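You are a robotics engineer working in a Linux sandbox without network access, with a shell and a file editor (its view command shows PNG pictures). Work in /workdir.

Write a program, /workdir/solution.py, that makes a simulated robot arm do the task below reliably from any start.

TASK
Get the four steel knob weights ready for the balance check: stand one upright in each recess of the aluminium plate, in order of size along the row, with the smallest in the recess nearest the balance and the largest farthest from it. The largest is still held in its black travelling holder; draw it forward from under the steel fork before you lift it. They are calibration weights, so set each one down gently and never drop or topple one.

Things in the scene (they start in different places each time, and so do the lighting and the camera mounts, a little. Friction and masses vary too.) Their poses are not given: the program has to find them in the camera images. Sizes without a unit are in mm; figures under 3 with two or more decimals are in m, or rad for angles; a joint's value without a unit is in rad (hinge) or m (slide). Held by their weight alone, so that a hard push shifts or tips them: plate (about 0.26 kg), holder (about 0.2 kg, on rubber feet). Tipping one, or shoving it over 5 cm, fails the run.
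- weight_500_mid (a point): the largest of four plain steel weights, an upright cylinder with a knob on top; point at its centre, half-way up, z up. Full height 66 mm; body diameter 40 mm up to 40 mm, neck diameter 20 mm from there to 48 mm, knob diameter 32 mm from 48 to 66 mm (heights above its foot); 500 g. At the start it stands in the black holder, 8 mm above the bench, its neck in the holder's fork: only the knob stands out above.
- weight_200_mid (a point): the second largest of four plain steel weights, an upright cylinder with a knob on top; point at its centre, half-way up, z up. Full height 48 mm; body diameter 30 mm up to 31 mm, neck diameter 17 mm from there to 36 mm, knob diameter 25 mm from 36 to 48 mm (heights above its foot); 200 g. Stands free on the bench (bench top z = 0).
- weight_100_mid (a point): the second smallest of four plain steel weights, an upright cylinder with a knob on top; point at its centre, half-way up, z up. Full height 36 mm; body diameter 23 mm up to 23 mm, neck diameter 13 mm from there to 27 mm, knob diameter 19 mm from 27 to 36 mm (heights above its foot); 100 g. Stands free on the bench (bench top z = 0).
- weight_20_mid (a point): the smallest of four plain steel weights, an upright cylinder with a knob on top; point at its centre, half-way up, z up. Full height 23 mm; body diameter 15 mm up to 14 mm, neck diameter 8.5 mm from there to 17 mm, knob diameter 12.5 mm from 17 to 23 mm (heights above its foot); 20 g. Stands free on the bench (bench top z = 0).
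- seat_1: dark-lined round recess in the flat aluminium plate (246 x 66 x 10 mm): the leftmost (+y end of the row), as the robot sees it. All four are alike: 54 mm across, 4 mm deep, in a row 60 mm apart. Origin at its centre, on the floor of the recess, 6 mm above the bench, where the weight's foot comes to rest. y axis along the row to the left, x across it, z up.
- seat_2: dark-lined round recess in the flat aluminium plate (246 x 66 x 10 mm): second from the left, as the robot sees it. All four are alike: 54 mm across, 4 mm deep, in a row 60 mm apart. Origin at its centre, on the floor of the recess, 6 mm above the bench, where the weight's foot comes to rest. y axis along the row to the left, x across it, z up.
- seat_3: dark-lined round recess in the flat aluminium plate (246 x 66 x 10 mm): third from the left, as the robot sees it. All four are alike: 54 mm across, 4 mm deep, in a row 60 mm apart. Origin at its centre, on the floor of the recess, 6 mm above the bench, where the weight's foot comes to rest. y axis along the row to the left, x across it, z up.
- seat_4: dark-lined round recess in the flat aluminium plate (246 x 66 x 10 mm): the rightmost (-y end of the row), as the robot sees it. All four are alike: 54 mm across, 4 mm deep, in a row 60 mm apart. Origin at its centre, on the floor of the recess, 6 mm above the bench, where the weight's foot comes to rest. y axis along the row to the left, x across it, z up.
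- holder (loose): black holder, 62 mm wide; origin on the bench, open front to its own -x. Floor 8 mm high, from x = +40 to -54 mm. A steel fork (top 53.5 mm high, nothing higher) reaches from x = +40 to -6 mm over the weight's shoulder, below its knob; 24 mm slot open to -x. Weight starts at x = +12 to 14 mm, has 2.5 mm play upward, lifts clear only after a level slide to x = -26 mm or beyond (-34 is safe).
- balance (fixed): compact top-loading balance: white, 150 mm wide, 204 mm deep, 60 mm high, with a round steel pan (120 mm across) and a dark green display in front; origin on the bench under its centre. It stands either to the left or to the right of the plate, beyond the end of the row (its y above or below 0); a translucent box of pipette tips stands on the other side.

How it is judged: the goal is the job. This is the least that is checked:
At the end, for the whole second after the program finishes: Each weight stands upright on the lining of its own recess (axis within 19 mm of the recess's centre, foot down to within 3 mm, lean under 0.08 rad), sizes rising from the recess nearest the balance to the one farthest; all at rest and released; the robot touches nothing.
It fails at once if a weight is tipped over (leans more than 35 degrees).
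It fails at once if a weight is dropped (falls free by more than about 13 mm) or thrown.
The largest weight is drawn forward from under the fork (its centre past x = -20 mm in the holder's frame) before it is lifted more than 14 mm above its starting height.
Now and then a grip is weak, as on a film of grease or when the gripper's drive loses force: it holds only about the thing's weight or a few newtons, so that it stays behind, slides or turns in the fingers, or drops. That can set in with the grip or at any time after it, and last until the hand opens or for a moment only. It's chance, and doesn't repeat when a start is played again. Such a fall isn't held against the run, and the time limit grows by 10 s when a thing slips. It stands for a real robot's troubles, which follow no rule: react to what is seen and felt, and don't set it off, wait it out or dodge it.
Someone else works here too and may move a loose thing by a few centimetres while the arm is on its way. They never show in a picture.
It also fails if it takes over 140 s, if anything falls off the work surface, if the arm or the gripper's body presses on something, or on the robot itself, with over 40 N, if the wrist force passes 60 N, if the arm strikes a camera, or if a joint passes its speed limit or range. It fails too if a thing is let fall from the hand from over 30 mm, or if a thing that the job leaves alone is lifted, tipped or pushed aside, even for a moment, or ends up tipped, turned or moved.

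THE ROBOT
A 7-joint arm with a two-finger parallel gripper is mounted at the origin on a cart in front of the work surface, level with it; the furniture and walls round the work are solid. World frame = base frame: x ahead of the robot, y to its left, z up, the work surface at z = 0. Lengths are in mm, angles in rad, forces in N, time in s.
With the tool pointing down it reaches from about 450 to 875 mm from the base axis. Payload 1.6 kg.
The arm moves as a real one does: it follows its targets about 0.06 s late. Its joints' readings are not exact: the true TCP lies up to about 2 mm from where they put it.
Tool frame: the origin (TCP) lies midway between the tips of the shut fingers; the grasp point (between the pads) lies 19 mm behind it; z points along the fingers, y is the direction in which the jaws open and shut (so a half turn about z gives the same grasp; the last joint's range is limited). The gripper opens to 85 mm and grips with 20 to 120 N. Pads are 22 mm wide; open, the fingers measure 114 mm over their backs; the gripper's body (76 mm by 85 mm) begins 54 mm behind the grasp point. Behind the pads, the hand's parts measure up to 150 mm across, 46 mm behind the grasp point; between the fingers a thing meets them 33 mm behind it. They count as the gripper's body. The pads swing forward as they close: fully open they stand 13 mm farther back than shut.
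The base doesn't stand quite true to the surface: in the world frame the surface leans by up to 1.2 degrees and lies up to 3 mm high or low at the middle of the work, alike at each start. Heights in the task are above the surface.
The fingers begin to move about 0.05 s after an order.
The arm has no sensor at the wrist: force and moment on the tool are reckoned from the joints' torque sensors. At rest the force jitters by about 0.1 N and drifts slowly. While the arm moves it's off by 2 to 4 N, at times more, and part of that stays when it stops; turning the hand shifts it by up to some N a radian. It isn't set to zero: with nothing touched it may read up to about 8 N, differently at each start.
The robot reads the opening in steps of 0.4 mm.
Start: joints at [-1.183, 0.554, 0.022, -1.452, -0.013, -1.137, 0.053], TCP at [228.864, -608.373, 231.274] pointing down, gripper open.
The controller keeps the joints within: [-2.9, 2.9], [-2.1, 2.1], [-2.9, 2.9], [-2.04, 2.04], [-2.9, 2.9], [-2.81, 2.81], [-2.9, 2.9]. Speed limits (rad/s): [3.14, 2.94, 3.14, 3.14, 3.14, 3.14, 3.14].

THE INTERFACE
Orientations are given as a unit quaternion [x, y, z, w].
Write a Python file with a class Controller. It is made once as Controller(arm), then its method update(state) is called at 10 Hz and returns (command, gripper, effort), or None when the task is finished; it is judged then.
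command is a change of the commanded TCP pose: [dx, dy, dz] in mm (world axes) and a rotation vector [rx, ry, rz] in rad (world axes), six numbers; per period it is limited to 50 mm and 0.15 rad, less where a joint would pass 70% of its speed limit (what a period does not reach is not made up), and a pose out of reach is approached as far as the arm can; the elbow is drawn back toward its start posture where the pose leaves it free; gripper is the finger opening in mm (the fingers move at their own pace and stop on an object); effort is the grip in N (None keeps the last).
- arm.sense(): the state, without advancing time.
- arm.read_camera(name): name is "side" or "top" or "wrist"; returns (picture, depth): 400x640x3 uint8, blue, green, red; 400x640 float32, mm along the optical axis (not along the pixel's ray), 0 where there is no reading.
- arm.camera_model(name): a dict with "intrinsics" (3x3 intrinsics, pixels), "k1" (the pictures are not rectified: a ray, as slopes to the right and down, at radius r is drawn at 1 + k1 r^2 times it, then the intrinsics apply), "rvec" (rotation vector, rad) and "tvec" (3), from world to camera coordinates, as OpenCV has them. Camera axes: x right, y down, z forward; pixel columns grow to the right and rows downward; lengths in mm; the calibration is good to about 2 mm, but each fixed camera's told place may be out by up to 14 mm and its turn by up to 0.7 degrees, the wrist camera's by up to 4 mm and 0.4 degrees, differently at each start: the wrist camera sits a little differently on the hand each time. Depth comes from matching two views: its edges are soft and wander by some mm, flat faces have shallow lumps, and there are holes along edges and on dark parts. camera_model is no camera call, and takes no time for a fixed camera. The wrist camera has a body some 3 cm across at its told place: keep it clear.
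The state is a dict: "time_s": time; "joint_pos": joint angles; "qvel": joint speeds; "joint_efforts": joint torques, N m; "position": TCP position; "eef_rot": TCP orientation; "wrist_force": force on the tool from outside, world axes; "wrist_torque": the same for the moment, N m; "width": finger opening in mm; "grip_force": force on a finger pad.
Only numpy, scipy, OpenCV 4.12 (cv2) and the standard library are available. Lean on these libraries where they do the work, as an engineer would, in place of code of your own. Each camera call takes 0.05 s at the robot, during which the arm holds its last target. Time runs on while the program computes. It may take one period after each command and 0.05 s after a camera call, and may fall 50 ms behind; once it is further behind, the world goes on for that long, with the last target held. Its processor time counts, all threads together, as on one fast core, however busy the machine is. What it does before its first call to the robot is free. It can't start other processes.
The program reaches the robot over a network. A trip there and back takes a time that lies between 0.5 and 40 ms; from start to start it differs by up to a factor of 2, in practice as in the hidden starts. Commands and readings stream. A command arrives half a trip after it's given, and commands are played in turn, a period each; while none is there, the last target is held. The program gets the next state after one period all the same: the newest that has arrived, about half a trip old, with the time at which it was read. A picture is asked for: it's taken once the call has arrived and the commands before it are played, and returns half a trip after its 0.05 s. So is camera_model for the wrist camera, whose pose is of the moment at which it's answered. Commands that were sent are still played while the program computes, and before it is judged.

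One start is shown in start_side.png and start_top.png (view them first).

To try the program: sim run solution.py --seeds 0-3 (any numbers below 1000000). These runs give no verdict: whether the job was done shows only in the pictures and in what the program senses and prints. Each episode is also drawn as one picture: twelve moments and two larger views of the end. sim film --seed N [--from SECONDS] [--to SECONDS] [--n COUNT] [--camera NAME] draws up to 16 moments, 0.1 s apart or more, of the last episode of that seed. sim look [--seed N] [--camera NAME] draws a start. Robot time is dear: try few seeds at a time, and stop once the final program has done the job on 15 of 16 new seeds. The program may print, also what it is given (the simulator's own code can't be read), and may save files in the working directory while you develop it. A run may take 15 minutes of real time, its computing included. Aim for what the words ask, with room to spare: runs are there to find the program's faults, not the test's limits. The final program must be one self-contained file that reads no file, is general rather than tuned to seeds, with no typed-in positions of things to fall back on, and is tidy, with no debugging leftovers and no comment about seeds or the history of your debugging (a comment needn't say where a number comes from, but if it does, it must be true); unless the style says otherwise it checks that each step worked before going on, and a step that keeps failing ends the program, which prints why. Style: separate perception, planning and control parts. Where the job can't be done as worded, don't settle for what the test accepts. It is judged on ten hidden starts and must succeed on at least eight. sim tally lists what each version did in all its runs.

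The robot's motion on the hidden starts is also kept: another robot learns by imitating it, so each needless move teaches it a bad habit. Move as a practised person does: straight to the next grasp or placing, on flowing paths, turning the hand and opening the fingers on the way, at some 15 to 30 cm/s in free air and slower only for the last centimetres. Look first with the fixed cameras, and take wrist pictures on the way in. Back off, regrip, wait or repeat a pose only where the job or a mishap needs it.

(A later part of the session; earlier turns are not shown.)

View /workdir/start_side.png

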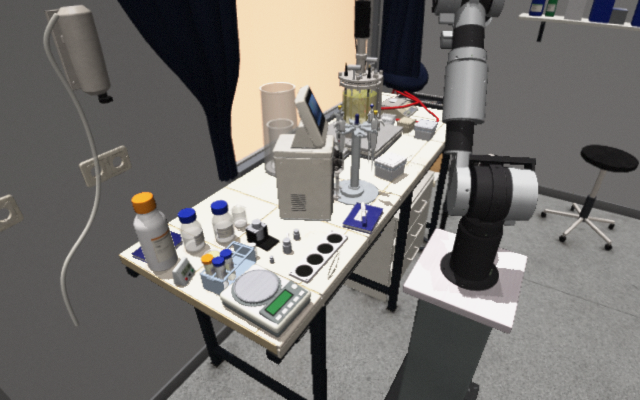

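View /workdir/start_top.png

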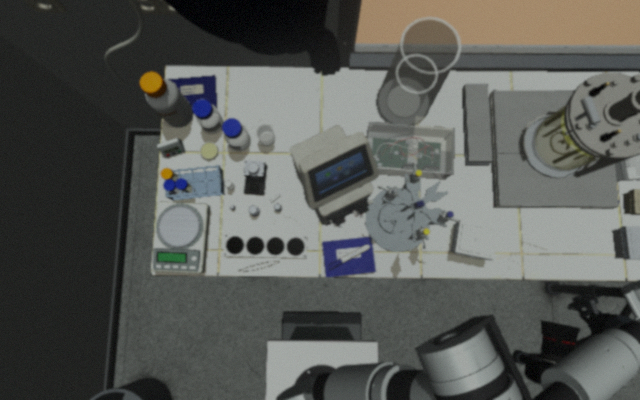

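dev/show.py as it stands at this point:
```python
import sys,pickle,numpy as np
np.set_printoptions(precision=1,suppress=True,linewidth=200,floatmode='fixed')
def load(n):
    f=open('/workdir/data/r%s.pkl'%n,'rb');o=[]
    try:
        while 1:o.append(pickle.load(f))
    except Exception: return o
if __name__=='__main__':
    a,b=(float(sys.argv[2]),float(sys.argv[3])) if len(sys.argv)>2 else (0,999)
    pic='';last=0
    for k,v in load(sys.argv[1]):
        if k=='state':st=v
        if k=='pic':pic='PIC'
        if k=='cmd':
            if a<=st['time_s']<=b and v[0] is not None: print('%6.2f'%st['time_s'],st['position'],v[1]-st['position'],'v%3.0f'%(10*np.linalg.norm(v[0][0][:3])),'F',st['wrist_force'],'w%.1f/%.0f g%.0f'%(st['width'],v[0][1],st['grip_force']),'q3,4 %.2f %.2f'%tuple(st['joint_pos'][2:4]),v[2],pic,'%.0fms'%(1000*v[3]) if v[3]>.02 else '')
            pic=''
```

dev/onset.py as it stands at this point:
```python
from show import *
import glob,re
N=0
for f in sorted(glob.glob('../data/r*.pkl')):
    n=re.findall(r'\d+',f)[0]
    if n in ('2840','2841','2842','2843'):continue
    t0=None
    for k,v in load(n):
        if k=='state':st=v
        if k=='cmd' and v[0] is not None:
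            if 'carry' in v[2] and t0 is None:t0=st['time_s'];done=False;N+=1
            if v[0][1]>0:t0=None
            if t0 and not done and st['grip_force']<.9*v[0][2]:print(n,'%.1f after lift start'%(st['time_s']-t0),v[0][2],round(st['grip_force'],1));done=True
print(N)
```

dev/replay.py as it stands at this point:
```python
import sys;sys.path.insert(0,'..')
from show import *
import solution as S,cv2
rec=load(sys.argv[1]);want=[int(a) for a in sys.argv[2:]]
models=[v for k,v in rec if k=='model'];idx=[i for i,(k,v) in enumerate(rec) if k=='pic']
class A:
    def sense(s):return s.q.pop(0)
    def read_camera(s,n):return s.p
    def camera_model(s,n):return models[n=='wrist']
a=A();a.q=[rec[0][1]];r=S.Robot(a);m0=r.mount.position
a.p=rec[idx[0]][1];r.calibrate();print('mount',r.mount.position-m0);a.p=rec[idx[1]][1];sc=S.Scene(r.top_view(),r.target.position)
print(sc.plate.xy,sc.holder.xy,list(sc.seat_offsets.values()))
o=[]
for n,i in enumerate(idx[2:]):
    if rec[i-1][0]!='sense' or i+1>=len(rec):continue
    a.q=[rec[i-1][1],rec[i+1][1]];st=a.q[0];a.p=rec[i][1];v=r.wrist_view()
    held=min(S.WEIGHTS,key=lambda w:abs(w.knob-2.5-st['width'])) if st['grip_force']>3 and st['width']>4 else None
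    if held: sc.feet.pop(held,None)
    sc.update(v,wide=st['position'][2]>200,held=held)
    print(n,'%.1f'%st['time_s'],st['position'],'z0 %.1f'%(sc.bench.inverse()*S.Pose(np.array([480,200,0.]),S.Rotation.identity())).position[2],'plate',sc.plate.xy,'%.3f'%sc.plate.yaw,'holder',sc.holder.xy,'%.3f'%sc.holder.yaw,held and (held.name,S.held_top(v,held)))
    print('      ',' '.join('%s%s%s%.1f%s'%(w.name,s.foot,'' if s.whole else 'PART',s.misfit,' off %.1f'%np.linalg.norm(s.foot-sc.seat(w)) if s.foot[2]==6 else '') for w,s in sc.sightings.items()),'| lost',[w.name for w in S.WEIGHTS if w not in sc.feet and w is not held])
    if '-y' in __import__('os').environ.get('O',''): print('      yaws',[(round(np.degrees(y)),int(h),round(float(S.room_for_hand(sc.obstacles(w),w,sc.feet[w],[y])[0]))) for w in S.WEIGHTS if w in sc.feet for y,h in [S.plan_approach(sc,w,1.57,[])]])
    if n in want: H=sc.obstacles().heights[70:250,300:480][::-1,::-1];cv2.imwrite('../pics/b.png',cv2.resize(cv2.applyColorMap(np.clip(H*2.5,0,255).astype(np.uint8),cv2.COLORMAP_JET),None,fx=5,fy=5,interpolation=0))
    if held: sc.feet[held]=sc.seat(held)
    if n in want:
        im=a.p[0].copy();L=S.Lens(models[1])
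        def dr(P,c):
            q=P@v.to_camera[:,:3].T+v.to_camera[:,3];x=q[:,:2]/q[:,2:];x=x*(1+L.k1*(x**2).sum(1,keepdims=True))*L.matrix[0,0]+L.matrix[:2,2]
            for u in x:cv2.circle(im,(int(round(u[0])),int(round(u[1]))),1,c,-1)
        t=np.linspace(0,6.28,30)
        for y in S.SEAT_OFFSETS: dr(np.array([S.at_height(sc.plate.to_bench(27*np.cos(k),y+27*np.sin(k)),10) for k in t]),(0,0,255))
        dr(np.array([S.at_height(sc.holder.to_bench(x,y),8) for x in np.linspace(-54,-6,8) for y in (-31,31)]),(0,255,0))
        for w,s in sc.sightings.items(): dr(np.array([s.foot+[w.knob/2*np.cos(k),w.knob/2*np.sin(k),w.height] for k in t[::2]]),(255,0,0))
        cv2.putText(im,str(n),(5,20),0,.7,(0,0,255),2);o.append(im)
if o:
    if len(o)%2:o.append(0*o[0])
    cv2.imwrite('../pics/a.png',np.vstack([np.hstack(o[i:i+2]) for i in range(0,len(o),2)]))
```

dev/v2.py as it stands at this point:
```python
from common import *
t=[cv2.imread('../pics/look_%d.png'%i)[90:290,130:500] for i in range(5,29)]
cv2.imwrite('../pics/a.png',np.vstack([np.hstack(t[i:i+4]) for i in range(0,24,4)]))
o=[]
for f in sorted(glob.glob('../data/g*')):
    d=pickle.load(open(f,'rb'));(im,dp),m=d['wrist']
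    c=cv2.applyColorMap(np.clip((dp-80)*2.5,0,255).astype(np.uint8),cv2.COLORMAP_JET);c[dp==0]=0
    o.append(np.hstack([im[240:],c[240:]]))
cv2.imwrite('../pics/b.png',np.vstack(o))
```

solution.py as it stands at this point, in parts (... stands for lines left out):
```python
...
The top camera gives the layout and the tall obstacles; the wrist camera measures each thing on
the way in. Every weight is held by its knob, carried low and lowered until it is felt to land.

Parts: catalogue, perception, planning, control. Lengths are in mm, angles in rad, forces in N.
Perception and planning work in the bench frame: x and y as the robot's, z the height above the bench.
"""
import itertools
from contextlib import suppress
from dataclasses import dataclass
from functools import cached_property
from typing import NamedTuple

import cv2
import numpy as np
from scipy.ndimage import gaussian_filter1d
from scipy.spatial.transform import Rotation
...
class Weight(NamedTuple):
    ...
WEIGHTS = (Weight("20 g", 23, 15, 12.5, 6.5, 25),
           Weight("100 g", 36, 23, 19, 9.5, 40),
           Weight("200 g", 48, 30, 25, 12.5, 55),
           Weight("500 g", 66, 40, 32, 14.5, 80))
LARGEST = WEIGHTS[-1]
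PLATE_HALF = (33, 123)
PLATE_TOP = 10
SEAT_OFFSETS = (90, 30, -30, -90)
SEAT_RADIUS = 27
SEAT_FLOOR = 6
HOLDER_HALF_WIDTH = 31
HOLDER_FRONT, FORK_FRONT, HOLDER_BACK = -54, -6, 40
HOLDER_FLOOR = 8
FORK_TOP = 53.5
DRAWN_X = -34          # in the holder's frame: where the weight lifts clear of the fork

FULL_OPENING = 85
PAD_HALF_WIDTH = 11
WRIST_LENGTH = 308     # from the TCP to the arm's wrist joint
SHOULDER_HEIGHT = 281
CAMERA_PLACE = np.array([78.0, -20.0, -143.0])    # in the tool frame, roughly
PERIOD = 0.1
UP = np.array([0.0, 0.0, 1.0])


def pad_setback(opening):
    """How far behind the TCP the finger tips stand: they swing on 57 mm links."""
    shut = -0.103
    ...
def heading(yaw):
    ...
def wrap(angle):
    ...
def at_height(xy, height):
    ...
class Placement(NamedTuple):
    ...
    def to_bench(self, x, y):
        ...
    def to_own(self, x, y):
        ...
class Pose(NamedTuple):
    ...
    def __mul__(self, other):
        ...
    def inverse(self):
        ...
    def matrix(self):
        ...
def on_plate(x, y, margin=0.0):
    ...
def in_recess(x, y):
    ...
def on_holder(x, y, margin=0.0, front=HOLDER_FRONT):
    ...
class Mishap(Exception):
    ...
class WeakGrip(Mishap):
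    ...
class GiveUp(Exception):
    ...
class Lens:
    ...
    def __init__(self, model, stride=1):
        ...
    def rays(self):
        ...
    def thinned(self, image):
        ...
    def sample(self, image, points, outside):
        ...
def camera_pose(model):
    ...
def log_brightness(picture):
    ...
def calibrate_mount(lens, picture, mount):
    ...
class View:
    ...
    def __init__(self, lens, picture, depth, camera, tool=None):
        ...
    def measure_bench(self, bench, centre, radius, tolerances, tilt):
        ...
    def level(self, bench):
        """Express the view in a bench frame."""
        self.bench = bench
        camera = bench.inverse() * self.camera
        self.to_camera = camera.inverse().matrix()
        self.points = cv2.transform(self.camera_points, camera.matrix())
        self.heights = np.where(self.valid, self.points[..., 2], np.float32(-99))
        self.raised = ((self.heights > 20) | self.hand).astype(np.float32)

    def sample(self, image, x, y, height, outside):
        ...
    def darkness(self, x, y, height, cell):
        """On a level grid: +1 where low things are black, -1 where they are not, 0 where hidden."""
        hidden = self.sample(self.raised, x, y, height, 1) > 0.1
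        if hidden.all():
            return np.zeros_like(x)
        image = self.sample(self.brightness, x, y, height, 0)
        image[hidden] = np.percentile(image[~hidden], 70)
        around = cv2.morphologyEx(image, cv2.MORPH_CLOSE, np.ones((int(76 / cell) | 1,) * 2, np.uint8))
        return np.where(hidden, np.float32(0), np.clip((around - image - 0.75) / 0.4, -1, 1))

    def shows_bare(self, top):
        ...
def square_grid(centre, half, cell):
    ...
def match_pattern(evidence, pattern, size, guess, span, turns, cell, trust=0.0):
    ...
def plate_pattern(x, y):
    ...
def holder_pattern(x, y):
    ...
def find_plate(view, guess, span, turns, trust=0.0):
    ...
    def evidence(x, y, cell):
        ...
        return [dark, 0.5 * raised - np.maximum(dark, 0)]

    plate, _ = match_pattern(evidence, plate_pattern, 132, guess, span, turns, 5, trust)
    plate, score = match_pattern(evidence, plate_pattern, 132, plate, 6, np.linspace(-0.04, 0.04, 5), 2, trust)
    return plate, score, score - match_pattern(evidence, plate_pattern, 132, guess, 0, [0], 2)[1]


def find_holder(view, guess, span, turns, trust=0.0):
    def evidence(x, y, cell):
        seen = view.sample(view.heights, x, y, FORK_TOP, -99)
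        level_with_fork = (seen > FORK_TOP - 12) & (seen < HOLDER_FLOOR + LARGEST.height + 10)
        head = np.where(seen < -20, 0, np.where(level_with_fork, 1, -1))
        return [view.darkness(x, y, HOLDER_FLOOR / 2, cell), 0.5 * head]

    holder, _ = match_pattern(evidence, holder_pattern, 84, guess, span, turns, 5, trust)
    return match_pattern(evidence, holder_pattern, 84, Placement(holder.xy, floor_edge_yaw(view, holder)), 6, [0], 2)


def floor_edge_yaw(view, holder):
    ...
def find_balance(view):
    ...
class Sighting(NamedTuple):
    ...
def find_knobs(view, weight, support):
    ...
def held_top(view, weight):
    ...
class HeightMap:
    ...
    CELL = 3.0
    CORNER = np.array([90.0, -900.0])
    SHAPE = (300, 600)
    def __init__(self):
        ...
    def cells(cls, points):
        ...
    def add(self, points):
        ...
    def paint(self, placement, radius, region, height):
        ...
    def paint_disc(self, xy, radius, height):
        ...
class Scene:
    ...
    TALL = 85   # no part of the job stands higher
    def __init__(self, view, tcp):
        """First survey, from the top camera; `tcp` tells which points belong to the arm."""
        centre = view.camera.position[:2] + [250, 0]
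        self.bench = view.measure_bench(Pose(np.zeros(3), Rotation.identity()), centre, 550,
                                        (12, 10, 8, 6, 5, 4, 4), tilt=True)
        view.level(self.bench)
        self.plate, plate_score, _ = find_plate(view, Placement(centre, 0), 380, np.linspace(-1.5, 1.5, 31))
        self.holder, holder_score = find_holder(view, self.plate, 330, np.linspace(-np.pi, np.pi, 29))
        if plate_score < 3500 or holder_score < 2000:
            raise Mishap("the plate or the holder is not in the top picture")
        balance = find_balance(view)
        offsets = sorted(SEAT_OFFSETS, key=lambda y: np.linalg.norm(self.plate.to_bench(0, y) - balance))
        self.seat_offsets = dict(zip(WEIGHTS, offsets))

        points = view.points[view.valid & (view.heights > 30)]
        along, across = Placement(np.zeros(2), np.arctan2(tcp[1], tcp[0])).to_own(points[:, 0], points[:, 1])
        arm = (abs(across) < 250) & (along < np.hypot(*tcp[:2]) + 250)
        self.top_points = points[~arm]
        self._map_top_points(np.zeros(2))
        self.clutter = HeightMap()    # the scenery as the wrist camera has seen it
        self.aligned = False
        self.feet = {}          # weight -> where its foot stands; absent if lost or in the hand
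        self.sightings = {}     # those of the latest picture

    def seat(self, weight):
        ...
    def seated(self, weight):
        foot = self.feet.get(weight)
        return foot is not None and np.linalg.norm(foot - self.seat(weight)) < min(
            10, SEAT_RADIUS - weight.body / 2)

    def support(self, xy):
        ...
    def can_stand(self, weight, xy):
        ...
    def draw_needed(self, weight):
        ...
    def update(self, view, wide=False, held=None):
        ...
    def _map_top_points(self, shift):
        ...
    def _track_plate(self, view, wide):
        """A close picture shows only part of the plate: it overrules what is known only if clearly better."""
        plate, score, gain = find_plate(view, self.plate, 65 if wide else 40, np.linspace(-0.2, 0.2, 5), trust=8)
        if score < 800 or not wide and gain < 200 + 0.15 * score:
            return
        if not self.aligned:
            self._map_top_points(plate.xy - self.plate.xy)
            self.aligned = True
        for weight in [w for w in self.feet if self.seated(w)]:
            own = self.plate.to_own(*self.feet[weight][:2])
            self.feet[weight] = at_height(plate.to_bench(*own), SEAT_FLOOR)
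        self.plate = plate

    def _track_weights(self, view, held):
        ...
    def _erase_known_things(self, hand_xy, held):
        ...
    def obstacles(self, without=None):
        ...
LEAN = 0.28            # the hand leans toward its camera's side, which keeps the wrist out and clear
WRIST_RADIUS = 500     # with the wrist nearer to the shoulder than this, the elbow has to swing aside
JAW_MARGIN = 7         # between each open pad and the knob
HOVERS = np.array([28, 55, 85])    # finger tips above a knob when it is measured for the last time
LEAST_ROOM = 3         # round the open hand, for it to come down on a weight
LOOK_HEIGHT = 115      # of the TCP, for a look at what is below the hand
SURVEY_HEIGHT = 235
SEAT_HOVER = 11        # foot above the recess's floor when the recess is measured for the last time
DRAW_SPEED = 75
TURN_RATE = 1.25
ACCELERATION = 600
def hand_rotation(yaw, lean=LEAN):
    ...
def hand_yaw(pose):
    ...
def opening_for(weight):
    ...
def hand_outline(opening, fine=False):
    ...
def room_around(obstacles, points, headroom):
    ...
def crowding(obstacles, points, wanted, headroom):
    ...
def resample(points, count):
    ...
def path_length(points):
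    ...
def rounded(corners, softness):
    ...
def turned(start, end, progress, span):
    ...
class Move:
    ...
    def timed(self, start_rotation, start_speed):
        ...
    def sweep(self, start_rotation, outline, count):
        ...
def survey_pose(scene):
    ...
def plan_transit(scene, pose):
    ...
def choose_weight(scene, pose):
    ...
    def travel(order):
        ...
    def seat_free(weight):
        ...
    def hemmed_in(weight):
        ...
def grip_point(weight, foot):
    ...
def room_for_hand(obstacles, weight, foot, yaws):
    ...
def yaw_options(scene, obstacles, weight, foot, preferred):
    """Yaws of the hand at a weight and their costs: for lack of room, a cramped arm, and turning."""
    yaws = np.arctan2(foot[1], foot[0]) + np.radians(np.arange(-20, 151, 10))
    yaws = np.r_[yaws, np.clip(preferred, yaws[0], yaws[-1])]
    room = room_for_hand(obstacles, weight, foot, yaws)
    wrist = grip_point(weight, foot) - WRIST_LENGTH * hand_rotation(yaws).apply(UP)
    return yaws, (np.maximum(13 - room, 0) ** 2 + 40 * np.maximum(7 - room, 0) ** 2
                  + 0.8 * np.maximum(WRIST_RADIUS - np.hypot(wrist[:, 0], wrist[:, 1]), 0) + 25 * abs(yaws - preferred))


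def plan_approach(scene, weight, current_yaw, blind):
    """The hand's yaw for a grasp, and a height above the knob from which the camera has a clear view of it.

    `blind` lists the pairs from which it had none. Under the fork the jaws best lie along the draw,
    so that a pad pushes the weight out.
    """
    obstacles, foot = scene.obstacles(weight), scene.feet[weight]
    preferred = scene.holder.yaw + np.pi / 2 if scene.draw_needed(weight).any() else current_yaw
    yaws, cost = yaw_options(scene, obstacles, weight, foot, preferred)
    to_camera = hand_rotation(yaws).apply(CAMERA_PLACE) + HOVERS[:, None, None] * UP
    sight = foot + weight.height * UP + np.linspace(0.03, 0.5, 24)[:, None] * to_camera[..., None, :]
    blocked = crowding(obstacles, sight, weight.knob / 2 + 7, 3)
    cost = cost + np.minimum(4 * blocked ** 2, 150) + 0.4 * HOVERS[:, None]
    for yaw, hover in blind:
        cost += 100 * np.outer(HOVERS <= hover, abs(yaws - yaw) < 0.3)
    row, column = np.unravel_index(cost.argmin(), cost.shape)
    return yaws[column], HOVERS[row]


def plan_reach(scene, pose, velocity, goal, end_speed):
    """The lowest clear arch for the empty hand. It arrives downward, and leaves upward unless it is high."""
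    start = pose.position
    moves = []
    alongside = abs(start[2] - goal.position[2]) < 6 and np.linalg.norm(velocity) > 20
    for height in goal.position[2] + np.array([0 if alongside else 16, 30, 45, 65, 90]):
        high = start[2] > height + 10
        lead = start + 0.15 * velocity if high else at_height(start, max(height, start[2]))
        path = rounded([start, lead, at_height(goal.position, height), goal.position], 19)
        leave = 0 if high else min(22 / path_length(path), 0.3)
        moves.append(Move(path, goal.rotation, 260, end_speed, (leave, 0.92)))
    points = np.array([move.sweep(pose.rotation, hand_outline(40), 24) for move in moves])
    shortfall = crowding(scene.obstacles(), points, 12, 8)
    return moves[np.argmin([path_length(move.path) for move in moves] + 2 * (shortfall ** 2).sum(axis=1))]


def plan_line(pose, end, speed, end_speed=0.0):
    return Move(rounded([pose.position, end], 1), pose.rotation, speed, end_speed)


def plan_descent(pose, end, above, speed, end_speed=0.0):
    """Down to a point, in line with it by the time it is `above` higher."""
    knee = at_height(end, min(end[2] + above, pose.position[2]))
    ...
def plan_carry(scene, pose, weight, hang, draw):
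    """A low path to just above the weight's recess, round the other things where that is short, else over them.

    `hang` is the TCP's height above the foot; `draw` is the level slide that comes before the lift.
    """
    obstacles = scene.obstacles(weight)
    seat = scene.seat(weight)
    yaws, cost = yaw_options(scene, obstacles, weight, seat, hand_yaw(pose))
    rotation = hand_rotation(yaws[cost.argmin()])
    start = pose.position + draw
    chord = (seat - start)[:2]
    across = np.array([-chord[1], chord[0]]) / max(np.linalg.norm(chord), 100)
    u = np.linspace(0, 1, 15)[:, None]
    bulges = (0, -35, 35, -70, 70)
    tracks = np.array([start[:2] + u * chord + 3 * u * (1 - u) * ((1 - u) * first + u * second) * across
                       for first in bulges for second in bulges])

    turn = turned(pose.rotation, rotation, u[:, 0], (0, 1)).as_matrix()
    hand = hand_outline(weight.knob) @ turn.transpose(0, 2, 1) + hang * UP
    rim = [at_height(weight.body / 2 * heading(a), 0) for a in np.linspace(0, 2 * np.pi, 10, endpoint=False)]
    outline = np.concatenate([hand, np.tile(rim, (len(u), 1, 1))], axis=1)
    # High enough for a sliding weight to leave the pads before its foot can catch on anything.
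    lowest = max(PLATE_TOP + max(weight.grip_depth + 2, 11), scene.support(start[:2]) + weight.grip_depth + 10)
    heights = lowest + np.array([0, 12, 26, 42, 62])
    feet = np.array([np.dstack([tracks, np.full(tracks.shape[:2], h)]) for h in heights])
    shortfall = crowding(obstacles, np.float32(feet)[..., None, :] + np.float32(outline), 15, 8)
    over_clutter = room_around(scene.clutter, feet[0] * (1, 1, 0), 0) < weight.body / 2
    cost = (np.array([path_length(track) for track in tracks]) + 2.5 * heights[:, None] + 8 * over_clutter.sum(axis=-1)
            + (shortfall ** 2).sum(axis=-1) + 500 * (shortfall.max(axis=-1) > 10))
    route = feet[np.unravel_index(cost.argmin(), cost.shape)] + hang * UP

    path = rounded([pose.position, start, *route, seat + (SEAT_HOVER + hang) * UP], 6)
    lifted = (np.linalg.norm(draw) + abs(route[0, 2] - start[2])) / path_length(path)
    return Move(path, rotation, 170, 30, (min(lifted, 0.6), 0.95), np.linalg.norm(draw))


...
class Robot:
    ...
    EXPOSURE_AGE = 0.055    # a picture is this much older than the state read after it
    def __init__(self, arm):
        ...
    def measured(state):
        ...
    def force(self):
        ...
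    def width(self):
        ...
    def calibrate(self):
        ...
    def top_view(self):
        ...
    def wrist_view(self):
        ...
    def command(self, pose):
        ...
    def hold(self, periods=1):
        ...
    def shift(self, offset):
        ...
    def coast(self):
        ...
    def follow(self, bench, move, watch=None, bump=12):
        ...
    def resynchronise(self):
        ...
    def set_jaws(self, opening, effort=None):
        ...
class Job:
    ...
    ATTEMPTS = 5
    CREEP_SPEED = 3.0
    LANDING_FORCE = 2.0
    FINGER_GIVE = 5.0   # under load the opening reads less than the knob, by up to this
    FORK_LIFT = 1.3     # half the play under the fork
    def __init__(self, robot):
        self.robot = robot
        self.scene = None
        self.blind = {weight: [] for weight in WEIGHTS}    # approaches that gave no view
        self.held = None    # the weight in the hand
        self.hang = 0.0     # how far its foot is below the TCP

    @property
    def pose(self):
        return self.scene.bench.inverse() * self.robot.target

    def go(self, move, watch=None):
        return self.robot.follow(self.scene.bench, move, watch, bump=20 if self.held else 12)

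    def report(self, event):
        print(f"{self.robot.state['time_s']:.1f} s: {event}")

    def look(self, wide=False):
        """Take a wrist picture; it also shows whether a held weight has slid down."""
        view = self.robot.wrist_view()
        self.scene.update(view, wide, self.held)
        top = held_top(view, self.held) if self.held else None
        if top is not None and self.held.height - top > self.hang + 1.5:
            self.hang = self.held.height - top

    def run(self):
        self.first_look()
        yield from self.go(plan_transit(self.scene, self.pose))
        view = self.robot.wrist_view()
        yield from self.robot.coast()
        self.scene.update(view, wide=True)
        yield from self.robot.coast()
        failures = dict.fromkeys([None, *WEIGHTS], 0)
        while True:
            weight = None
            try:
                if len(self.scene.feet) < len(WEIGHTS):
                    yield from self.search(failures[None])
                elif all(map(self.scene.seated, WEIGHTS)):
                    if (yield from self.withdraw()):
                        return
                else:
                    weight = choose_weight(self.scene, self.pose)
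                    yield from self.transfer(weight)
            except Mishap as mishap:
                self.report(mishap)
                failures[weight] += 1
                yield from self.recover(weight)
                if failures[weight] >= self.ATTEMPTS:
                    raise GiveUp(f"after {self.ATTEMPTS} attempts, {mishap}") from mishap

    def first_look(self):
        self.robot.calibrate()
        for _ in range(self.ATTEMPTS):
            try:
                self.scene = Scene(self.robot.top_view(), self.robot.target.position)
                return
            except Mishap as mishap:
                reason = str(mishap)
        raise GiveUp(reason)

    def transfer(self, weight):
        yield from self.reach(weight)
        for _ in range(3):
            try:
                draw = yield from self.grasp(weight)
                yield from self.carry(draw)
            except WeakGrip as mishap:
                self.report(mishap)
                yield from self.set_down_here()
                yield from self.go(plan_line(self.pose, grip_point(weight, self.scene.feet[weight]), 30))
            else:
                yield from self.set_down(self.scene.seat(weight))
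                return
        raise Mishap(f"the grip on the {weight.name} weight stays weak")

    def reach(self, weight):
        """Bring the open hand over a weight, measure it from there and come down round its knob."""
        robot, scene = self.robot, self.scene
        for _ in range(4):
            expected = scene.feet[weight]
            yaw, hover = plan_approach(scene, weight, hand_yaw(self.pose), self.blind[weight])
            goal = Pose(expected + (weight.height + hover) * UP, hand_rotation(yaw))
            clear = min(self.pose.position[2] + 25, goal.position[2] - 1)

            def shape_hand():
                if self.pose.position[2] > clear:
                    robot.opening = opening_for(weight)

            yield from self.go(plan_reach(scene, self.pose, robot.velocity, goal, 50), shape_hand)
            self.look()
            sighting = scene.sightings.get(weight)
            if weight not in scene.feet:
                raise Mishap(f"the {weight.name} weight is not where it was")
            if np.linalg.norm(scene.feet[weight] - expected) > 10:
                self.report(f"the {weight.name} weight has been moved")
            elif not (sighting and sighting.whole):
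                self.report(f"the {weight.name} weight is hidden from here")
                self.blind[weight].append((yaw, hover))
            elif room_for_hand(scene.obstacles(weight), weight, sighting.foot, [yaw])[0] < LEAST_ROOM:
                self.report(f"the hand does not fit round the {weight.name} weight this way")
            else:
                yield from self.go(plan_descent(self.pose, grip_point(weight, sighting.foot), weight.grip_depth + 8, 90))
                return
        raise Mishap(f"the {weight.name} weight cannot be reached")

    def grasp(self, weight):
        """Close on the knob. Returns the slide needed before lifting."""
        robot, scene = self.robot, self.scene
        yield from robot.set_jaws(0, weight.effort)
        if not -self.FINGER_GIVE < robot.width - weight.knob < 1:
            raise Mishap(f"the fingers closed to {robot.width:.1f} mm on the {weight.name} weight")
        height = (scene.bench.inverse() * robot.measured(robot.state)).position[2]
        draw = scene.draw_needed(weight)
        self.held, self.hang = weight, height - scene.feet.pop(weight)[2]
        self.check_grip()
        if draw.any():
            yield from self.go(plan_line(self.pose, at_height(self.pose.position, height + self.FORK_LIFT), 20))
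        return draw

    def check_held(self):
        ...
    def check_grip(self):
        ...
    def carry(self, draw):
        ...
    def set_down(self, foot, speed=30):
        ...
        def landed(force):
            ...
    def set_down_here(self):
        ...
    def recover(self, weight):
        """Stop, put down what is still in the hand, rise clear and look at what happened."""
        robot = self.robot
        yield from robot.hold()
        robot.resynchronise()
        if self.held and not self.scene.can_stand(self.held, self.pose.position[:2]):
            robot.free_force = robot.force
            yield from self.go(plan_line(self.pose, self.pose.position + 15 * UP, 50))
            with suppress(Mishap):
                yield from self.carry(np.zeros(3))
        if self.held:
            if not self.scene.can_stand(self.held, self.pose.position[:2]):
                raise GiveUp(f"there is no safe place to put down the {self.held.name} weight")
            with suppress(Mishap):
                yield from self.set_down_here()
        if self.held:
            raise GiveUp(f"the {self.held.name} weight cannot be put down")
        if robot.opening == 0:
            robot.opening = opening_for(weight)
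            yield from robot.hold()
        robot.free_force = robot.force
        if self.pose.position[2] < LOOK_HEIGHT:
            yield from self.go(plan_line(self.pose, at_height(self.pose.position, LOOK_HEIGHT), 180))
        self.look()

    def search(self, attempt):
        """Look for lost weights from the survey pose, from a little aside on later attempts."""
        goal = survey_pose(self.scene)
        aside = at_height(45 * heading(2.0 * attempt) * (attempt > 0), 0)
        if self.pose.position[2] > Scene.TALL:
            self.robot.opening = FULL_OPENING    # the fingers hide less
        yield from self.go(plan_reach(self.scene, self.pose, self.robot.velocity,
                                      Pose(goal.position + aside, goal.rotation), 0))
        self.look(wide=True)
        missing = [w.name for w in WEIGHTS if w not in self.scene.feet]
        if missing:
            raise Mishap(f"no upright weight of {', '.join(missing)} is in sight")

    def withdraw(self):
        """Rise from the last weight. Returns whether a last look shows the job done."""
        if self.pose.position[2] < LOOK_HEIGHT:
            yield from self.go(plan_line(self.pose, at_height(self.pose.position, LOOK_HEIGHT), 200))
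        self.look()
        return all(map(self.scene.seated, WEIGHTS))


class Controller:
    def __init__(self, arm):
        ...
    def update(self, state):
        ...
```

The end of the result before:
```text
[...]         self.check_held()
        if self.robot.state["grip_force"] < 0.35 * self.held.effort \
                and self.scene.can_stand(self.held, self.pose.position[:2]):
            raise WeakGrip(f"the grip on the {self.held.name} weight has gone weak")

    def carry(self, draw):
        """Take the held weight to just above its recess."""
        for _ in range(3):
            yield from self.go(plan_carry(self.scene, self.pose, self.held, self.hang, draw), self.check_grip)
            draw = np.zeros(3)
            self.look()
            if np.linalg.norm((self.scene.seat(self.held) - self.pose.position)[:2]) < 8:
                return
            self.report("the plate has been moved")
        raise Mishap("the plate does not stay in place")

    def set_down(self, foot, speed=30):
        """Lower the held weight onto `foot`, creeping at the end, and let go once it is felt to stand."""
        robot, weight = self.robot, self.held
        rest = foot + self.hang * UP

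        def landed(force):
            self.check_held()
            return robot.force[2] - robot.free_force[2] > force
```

```bash
cd /workdir; python3 - <<'E'
s=open('solution.py').read()
def rep(a,b):
    global s
    assert s.count(a)==1,(s.count(a),a)
    s=s.replace(a,b)
def between(a,b,new):
    global s
    i=s.index(a);j=s.index(b,i);s=s[:i]+new+s[j:]
between("    def run(self):","    def first_look",'''    def run(self):
        self.first_look()
        yield from self.go_to_work()
        scene = self.scene
        while not self.finished:
            weight = None
            try:
                if len(scene.feet) < len(WEIGHTS):
                    yield from self.search(self.count_attempt("finding the weights"))
                elif all(map(scene.seated, WEIGHTS)):
                    self.count_attempt("the final check")
                    yield from self.withdraw()
                else:
                    weight = choose_weight(scene, self.pose)
                    self.count_attempt(f"seating the {weight.name} weight")
                    yield from self.transfer(weight)
            except Mishap as mishap:
                self.report(mishap)
                yield from self.recover(weight)

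    def count_attempt(self, step):
        """Returns how often the step was tried before; ends the job if that is too often."""
        if self.attempts[step] >= self.ATTEMPTS:
            raise GiveUp(f"{step} failed {self.ATTEMPTS} times ({self.last_event})")
        self.attempts[step] += 1
        return self.attempts[step] - 1

''')
between("    def first_look","    def transfer",'''    def first_look(self):
        self.robot.calibrate()
        while self.scene is None:
            self.count_attempt("the first look")
            try:
                self.scene = Scene(self.robot.top_view(), self.robot.target.position)
            except Mishap as mishap:
                self.report(mishap)

    def go_to_work(self):
        """Swing over the tall things and survey the work in passing."""
        yield from self.go(plan_transit(self.scene, self.pose))
        view = self.robot.wrist_view()
        yield from self.robot.coast()
        self.scene.update(view, wide=True)
        yield from self.robot.coast()

''')
rep('''    def report(self, event):
''','''    def report(self, event):
        self.last_event = event
''')
rep("        self.scene = None\n","        self.scene = None\n        self.finished = False\n        self.attempts = Counter()\n        self.last_event = \"it did not come out as it should\"\n")
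rep("from contextlib","from collections import Counter\nfrom contextlib")
rep('''                yield from self.set_down_here()
                yield from self.go(plan_line(self.pose, grip''','''                yield from self.set_down_here()
                if self.scene.seated(weight):
                    return
                yield from self.go(plan_line(self.pose, grip''')
rep('''raise Mishap(f"no upright weight of {', '.join(missing)} is in sight")''','''self.report(f"no upright weight of {', '.join(missing)} is in sight")''')
rep('''"""Rise from the last weight. Returns whether a last look shows the job done."""''','''"""Rise from the last weight and check with a last look that the job is done."""''')
rep("        return all(map(self.scene.seated, WEIGHTS))\n","        self.finished = all(map(self.scene.seated, WEIGHTS))\n")
rep('''            self._map_top_points(plate.xy - self.plate.xy)
''','''            shift = plate.xy - self.plate.xy    # the top camera's error
            self._map_top_points(shift)
            self.holder = Placement(self.holder.xy + shift, self.holder.yaw)
''')
rep("        self.aligned = False\n","        self.aligned = False    # whether the top camera's findings have been moved onto the wrist camera's\n")
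rep("        centre = view.camera.position[:2] + [250, 0]\n","        centre = np.array([np.mean(REACH), 0.0])\n")
rep("SHOULDER_HEIGHT = 281\n","SHOULDER_HEIGHT = 281\nREACH = (400, 875)     # from the base axis\n")
rep("    heights = lowest + np.array","    smallest = WEIGHTS[0]\n    if smallest in scene.feet and smallest not in scene.sightings and not scene.seated(smallest):\n        lowest = max(lowest, smallest.height + 4)    # it may have been moved while hidden\n    heights = lowest + np.array")
rep("hand_outline(40)","hand_outline(opening_for(LARGEST))")
rep("    alongside = abs(","    # Already at the goal's height and under way, as after a look: no need to rise first.\n    alongside = abs(")
rep("        self.check_grip()\n        if draw.any():","        self.check_grip()\n        if draw.any():")
rep('''                yield from self.go(plan_descent(self.pose, grip_point(weight, sighting.foot), weight.grip_depth + 8, 90))''','''                tcp = grip_point(weight, sighting.foot)
                yield from self.go(plan_descent(self.pose, tcp, weight.grip_depth + 8, 90))''')
between("    return yaws, (np.maximum(13","def plan_approach",'''    tight = np.maximum(13 - room, 0) ** 2 + 40 * np.maximum(7 - room, 0) ** 2
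    cramped = np.maximum(WRIST_RADIUS - np.hypot(wrist[:, 0], wrist[:, 1]), 0)
    return yaws, tight + 0.8 * cramped + 25 * abs(yaws - preferred)


''')
rep('''        return foot is not None and np.linalg.norm(foot - self.seat(weight)) < min(
            10, SEAT_RADIUS - weight.body / 2)''','''        tolerance = min(10, SEAT_RADIUS - weight.body / 2)
        return foot is not None and np.linalg.norm(foot - self.seat(weight)) < tolerance''')
rep("def plan_line(pose, end, speed, end_speed=0.0):\n    return Move(rounded([pose.position, end], 1), pose.rotation, speed, end_speed)","def plan_line(pose, end, speed):\n    return Move(rounded([pose.position, end], 1), pose.rotation, speed)")
rep("def find_holder(view, guess, span, turns, trust=0.0):\n",'def find_holder(view, guess, span, turns, trust=0.0):\n    """The holder\'s placement and its score, from its black floor and the raised fork."""\n')
rep("        self.raised = (","        self.hides_floor = (");rep("self.sample(self.raised,","self.sample(self.hides_floor,")
open('solution.py','w').write(s)
E
awk 'length>120' solution.py; python3 -m pyflakes solution.py 2>/dev/null
cd dev; cat > margins.py <<'E'
import sys;sys.path.insert(0,'..')
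from show import *
import solution as S,cv2,glob,re
for f in sorted(glob.glob('../data/r*.pkl')):
    rec=load(re.findall(r'\d+',f)[0])
    models=[v for k,v in rec if k=='model'];idx=[i for i,(k,v) in enumerate(rec) if k=='pic']
    class A:
        def sense(s):return s.q.pop(0)
        def read_camera(s,n):return s.p
        def camera_model(s,n):return models[n=='wrist']
    a=A();a.q=[rec[0][1]];r=S.Robot(a);m0=r.mount.position
    a.p=rec[idx[0]][1];r.calibrate();a.p=rec[idx[1]][1];v=r.top_view();sc=S.Scene(v,r.target.position)
    ps=S.find_plate(v,sc.plate,10,[0])[1];hs=S.find_holder(v,sc.holder,10,[0])[1]
    b,g,rr=cv2.split(v.picture.astype(np.float32));mask=(g>1.35*np.maximum(rr,b)+4)&(v.heights>25)&(v.heights<80)
    ar=np.sort(np.r_[0,cv2.connectedComponentsWithStats(mask.astype(np.uint8))[2][1:,4]])[::-1][:2]
    p0=sc.plate.xy;h0=sc.holder.xy
    i=idx[2];a.q=[rec[i-1][1],rec[i+1][1]];a.p=rec[i][1];w=r.wrist_view();sc.update(w,True)
    print(f[-9:],r.mount.position-m0,'top %5d %5d'%(ps,hs),ar,'wrist %5d %5d'%(S.find_plate(w,sc.plate,10,[0])[1],S.find_holder(w,sc.holder,10,[0])[1]),sc.plate.xy-p0,sc.holder.xy-h0,[round(float(s.misfit),1) for s in sc.sightings.values()])
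E
python3 margins.py
cat > tight.py <<'E'
import sys;sys.argv=['x','2672'];exec(open('replay.py').read().replace("print(n,","(n,").replace("print('      ',","('      ',").replace("enumerate(idx[2:])","enumerate(idx[2:6])"))
w=S.WEIGHTS[0];sc.feet.pop(S.WEIGHTS[1],None);sc.feet.pop(S.WEIGHTS[2],None);sc.feet.pop(w,None)
ys=np.arange(320,95,-8);print('   ',' '.join('%3d'%y for y in ys))
ob=sc.obstacles()
for x in range(585,495,-8):
    row=[]
    for y in ys:
        f=np.array([x,y,0.])
        if S.room_around(ob,f[None],0)[0]<12: row.append('  .');continue
        yaws,c=S.yaw_options(sc,ob,w,f,1.57);row.append('%3d'%S.room_for_hand(ob,w,f,[yaws[c.argmin()]])[0])
    print(x,' '.join(row))
E
python3 tight.py
```

```text
r2110.pkl [0.5 2.0 2.0] top  9166  7818 [248   1] wrist 11450  8475 [  7.0 -20.0] [  7.0 -18.0] [2.6, 1.6, 2.0, 2.0]
r2111.pkl [-1.0  0.4  2.6] top  8754  8270 [248   1] wrist 11645  9110 [-3.0 -3.0] [-5.0 -1.0] [2.5, 0.7, 2.6, 0.7]
r2112.pkl [0.3 0.8 2.6] top  7748  7962 [250   1] wrist 11235  9380 [-2.0  5.0] [-4.0  7.0] [0.5, 1.4, 2.5, 1.4]
r2114.pkl [-3.7 -1.6 -0.3] top  8196  8091 [250   2] wrist 11713  9159 [-3.0 -3.0] [-6.0  0.0] [1.3, 3.2, 2.2, 1.1]
r2142.pkl [-1.0 -2.2  2.4] top  8818  8111 [237   2] wrist 10203  8694 [-15.0  -7.0] [-15.0  -2.0] [1.8, 2.1, 1.8, 1.7]
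r2145.pkl [ 1.5  1.9 -0.4] top  7761  8029 [217   1] wrist 11388  8753 [-2.0 -7.0] [-4.0 -4.0] [1.8, 2.1, 1.8, 1.1]
r2148.pkl [ 2.5 -1.9  0.4] top  8756  8014 [252   1] wrist 11222  8872 [18.0  0.0] [18.0  2.0] [3.0, 1.9, 1.4, 1.8]
r2166.pkl [-2.2 -0.4  3.7] top  8785  8093 [248   1] wrist 11331  9292 [ -5.0 -13.0] [ -5.0 -10.0] [1.2, 2.8, 0.7, 1.7]
r2361.pkl [0.3 0.8 2.6] top  7748  7962 [250   1] wrist 11206  9373 [-2.0  5.0] [-4.0  7.0] [1.0, 1.3, 2.3, 1.6]
r2364.pkl [-0.5 -2.8  3.2] top  8445  7943 [223   1] wrist 11201  9030 [-15.0 -10.0] [-16.0  -7.0] [2.7, 2.2, 2.0, 2.0]
r2366.pkl [ 0.8 -1.6  2.0] top  8424  8251 [247   1] wrist 11329  8537 [  2.0 -15.0] [  2.0 -15.0] [1.6, 2.5, 1.9, 1.6]
r2371.pkl [-1.6  3.0  3.8] top  7117  7532 [231   0] wrist 10742  9134 [ -2.0 -10.0] [ 0.0 -7.0] [0.5, 3.2, 1.5, 1.3]
r2396.pkl [1.2 0.0 3.6] top  9049  8327 [250   1] wrist 11083  8696 [8.0 8.0] [ 5.0 10.0] [1.7, 1.5, 1.6, 0.7]
r2410.pkl [-3.0  0.0  3.9] top  8344  8179 [238   1] wrist 11969  9255 [ 12.0 -13.0] [ 10.0 -10.0] [3.0, 1.1, 2.8, 1.4]
r2420.pkl [ 1.4 -1.1  4.3] top  8719  8006 [231   1] wrist 11127  9073 [ -7.0 -12.0] [-5.0 -9.0] [1.9, 2.0, 1.6, 2.0]
r2428.pkl [0.5 1.4 1.2] top  6712  7645 [236   0] wrist  9794  8935 [-10.0 -15.0] [-10.0 -15.0] [1.7, 2.1, 2.0, 1.7]
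r2672.pkl [0.3 0.8 2.6] top  7748  7962 [250   1] wrist 11150  9302 [-2.0  5.0] [-4.0  7.0] [0.7, 0.9, 2.1, 1.3]
r2676.pkl [1.2 0.0 3.6] top  9049  8327 [250   1] wrist 11125  8779 [8.0 8.0] [ 5.0 10.0] [1.2, 2.5, 0.7, 1.2]
r2677.pkl [-1.2 -0.9  2.8] top  8724  7711 [209   1] wrist 11086  8389 [ 3.0 10.0] [ 1.0 12.0] [2.5, 2.1, 2.1, 0.7]
r2678.pkl [ 1.4 -1.1  4.3] top  8719  8006 [231   1] wrist 11208  9061 [ -7.0 -12.0] [-5.0 -9.0] [2.6, 0.9, 1.3, 1.9]
r2711.pkl [-2.2 -0.9  2.2] top  7727  7595 [239   1] wrist 11436  8845 [-13.0 -17.0] [-16.0 -12.0] [3.1, 1.7, 1.1, 1.9]
r2719.pkl [ 0.4 -1.2  0.1] top  8864  8010 [239   1] wrist 11600  9223 [0.0 0.0] [-3.0  5.0] [1.7, 2.3, 1.3, 1.1]
r2723.pkl [ 0.0 -1.0  4.8] top  8147  7979 [234   1] wrist 11614  8924 [-5.0  3.0] [-3.0  8.0] [1.1, 1.6, 2.3, 1.3]
r2726.pkl [-4.0  2.2 -0.1] top  8406  7917 [242   1] wrist 11762  9503 [ 10.0 -20.0] [  7.0 -18.0] [1.7, 1.7, 1.4, 1.0]
r2840.pkl [0.7 1.8 1.5] top  8125  7673 [236   0] wrist 11798  8384 [8.0 2.0] [11.0  4.0] [0.5, 1.4, 2.0, 2.1]
r2841.pkl [-1.2 -3.0  0.1] top  9174  7833 [236   1] wrist 11031  8976 [-8.0  3.0] [-10.0   5.0] [1.1, 1.6, 2.5, 1.1]
r2842.pkl [2.3 0.1 2.3] top  7495  7812 [208   1] wrist 11015  9129 [ 12.0 -10.0] [ 9.0 -5.0] [2.1, 0.6, 1.8, 2.0]
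r2843.pkl [-2.5  1.0 -0.3] top  8300  8101 [239   1] wrist 11737  8916 [  5.0 -18.0] [  5.0 -16.0] [1.4, 1.4, 2.1, 2.1]
mount [0.3 0.8 2.6]
[422.5 193.0] [651.5 193.0] [90, 30, -30, -90]
    320 312 304 296 288 280 272 264 256 248 240 232 224 216 208 200 192 184 176 168 160 152 144 136 128 120 112 104  96
585   .   .   .   .   .   .   .   .   8  11  13   .   .   .   .   .   .   .   .   .  12  14   .   .   .  22  14  14  13
577   .   .   .   .   .   .   .   4  11  15  13  18  20  16  13  11  11  11  11  11  12   .   .   .   .   .  16  11  15
569   .   .   .   .   .   0   2   6  14  20  11  17  24  25  22  19  17  16  14   .   .   .   .   .   .  29  20  15  11
561   .   .   .   .   2   2   8  12  13  11  11  17  25  31  28  25  25  25  22   .   .   .   .   .   .  32  24  19  11
553   2   2   8   5   5  11  13  14  11  11  11  19  25  34  36  34  31  31  31   .   .   .   .   .  43  35  27  22  13
545   0   4   9  12  11  11  11  16  11  12  13  22  28  36  45  42  40  39  37  37   .   .  44  48  48  39  31  25  16
537   2   4   8  12  12  15  20  11  15  15   .   .  31  40  48  48  48  48  45  45  47  50  53  57  52  43  34  29  20
529   2   4   6  12  14  14   9   9  14   .   .   .  34  43  51  56  54  54  54  54  55  59  60  60  54  45  37  31  24
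521   2   6  11  11  11  12  14  17  15  24   .   .  39  46  55  60  60  60  60  60  60  60  60  60  57  48  40  34  25
513   0   5  12  12  14  14  11  12  19  26  33  42  48  52  59  60  60  60  60  60  60  60  60  60  60  52  43  38  29
505   0   5  11  18  17  17  17  20  24  30  37  45  53  57  60  60  60  60  60  60  60  60  60  60  60  54  45  40  31
497   0   5  14  20  24  22  24  26  30  35  39  48  57  60  60  60  60  60  60  60  60  60  60  60  60  54  45  40  31
```

```bash
cd /workdir/dev; cat > speck.py <<'E'
import sys,glob,re
src=open('replay.py').read().replace("print(n,","(n,").replace("print('      ',","('      ',").replace("print('mount'","('mount'").replace("print(sc.plate","(sc.plate")
src=src.replace("    if held: sc.feet[held]","""    Hc=sc.clutter.heights[128:152,335:398]
    if (Hc>5).sum()>cnt:
        P=v.points;k=v.solid&(P[...,2]>5)&(sc.clutter.heights[S.HeightMap.cells(P)]>5)&(P[...,0]>474)&(P[...,0]<546)&(P[...,1]>105)&(P[...,1]<294)
        dh=cv2.distanceTransform(np.uint8(~v.hand),cv2.DIST_L2,3)
        print(sys.argv[1],n,k.sum(),P[k][:2].tolist().__repr__()[:0],P[k][0],np.argwhere(k)[0],'d_hand',dh[k][:5])
    cnt=(Hc>5).sum()
    if held: sc.feet[held]""")
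for f in sorted(glob.glob('../data/r2[4-7]*.pkl')):
    sys.argv=['x',re.findall(r'\d+',f)[0]];cnt=0;exec(src)
E
python3 speck.py
```

```text
2677 2 196  [500.2 293.6   5.6] [  5 299] d_hand [150.3 150.7 149.3 149.8 150.2]
```

```bash
cd /workdir; sed -i 's/points = view.points\[view.valid & (view.heights > 30)\]/points = view.points[view.solid \& (view.heights > 30)]/' solution.py; cd dev; python3 tight.py | sed -n '3p;8,13p'; cat > v7.py <<'E'
import sys;sys.path.insert(0,'..')
from show import *
import solution as S,cv2,glob,re
o=[]
for f in sorted(glob.glob('../data/r*.pkl')):
    rec=load(re.findall(r'\d+',f)[0]);models=[v for k,v in rec if k=='model'];pics=[v for k,v in rec if k=='pic']
    tool=S.Robot.measured(rec[0][1]);v=S.View(S.Lens(models[0]),*pics[1],S.camera_pose(models[0]));sc=S.Scene(v,tool.position)
    p=sc.bench.inverse()*tool;mv=S.plan_transit(sc,p);pts=mv.sweep(p.rotation,S.hand_outline(85,True),150)
    P=v.points[v.valid&(v.heights>100)];P=P[(P[:,0]>400)&(P[:,1]>-330)&(P[:,1]<150)]
    from scipy.spatial import cKDTree
    print('%d:%d/%d'%(mv.path[:,2].max(),np.sort(cKDTree(pts.reshape(-1,3)).query(P)[0])[3],(sc.tall.heights[125:165,335:400]>0).sum()),end=' ')
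H=sc.obstacles().heights[::-1,::-1].copy();im=cv2.applyColorMap(np.clip(H*.4,0,255).astype(np.uint8),cv2.COLORMAP_JET)
i,j=S.HeightMap.cells(mv.path);im[299-i,599-j]=255
cv2.imwrite('../pics/a.png',cv2.resize(im,None,fx=2,fy=2,interpolation=0))
E
python3 v7.py
```

View /workdir/pics/a.png

```text
    320 312 304 296 288 280 272 264 256 248 240 232 224 216 208 200 192 184 176 168 160 152 144 136 128 120 112 104  96
553   2   2   8   5   5  11  13  14  11  11  11  19  25  34  36  34  31  31  31   .   .   .   .   .  45  36  27  22  13
545   0   4   9  12  11  11  11  16  11  12  13  22  28  36  45  42  40  39  37  37   .   .  44  48  48  39  31  25  16
537   2   4   8  12  12  15  20  11  15  15   .   .  31  40  48  48  48  48  45  45  47  50  53  57  52  43  34  29  20
529   2   4   6  12  14  14   9   9  14   .   .   .  34  43  51  56  54  54  54  54  55  59  60  60  54  45  37  31  24
521   2   6  11  11  11  12  14  17  15  24   .   .  39  46  55  60  60  60  60  60  60  60  60  60  57  48  40  34  25
513   0   5  12  12  14  14  11  12  19  26  33  42  48  52  59  60  60  60  60  60  60  60  60  60  60  52  43  38  29
374:72/0 329:65/0 329:68/0 329:59/0 329:53/0 419:58/0 374:75/0 329:66/0 329:68/0 329:61/0 374:65/0 374:62/0 374:62/0 419:60/0 329:59/0 329:66/0 329:68/0 374:62/0 329:62/0 329:59/0 329:56/0 329:61/0 329:57/0 374:64/0 374:66/0 374:67/0 374:61/0 329:61/0
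```

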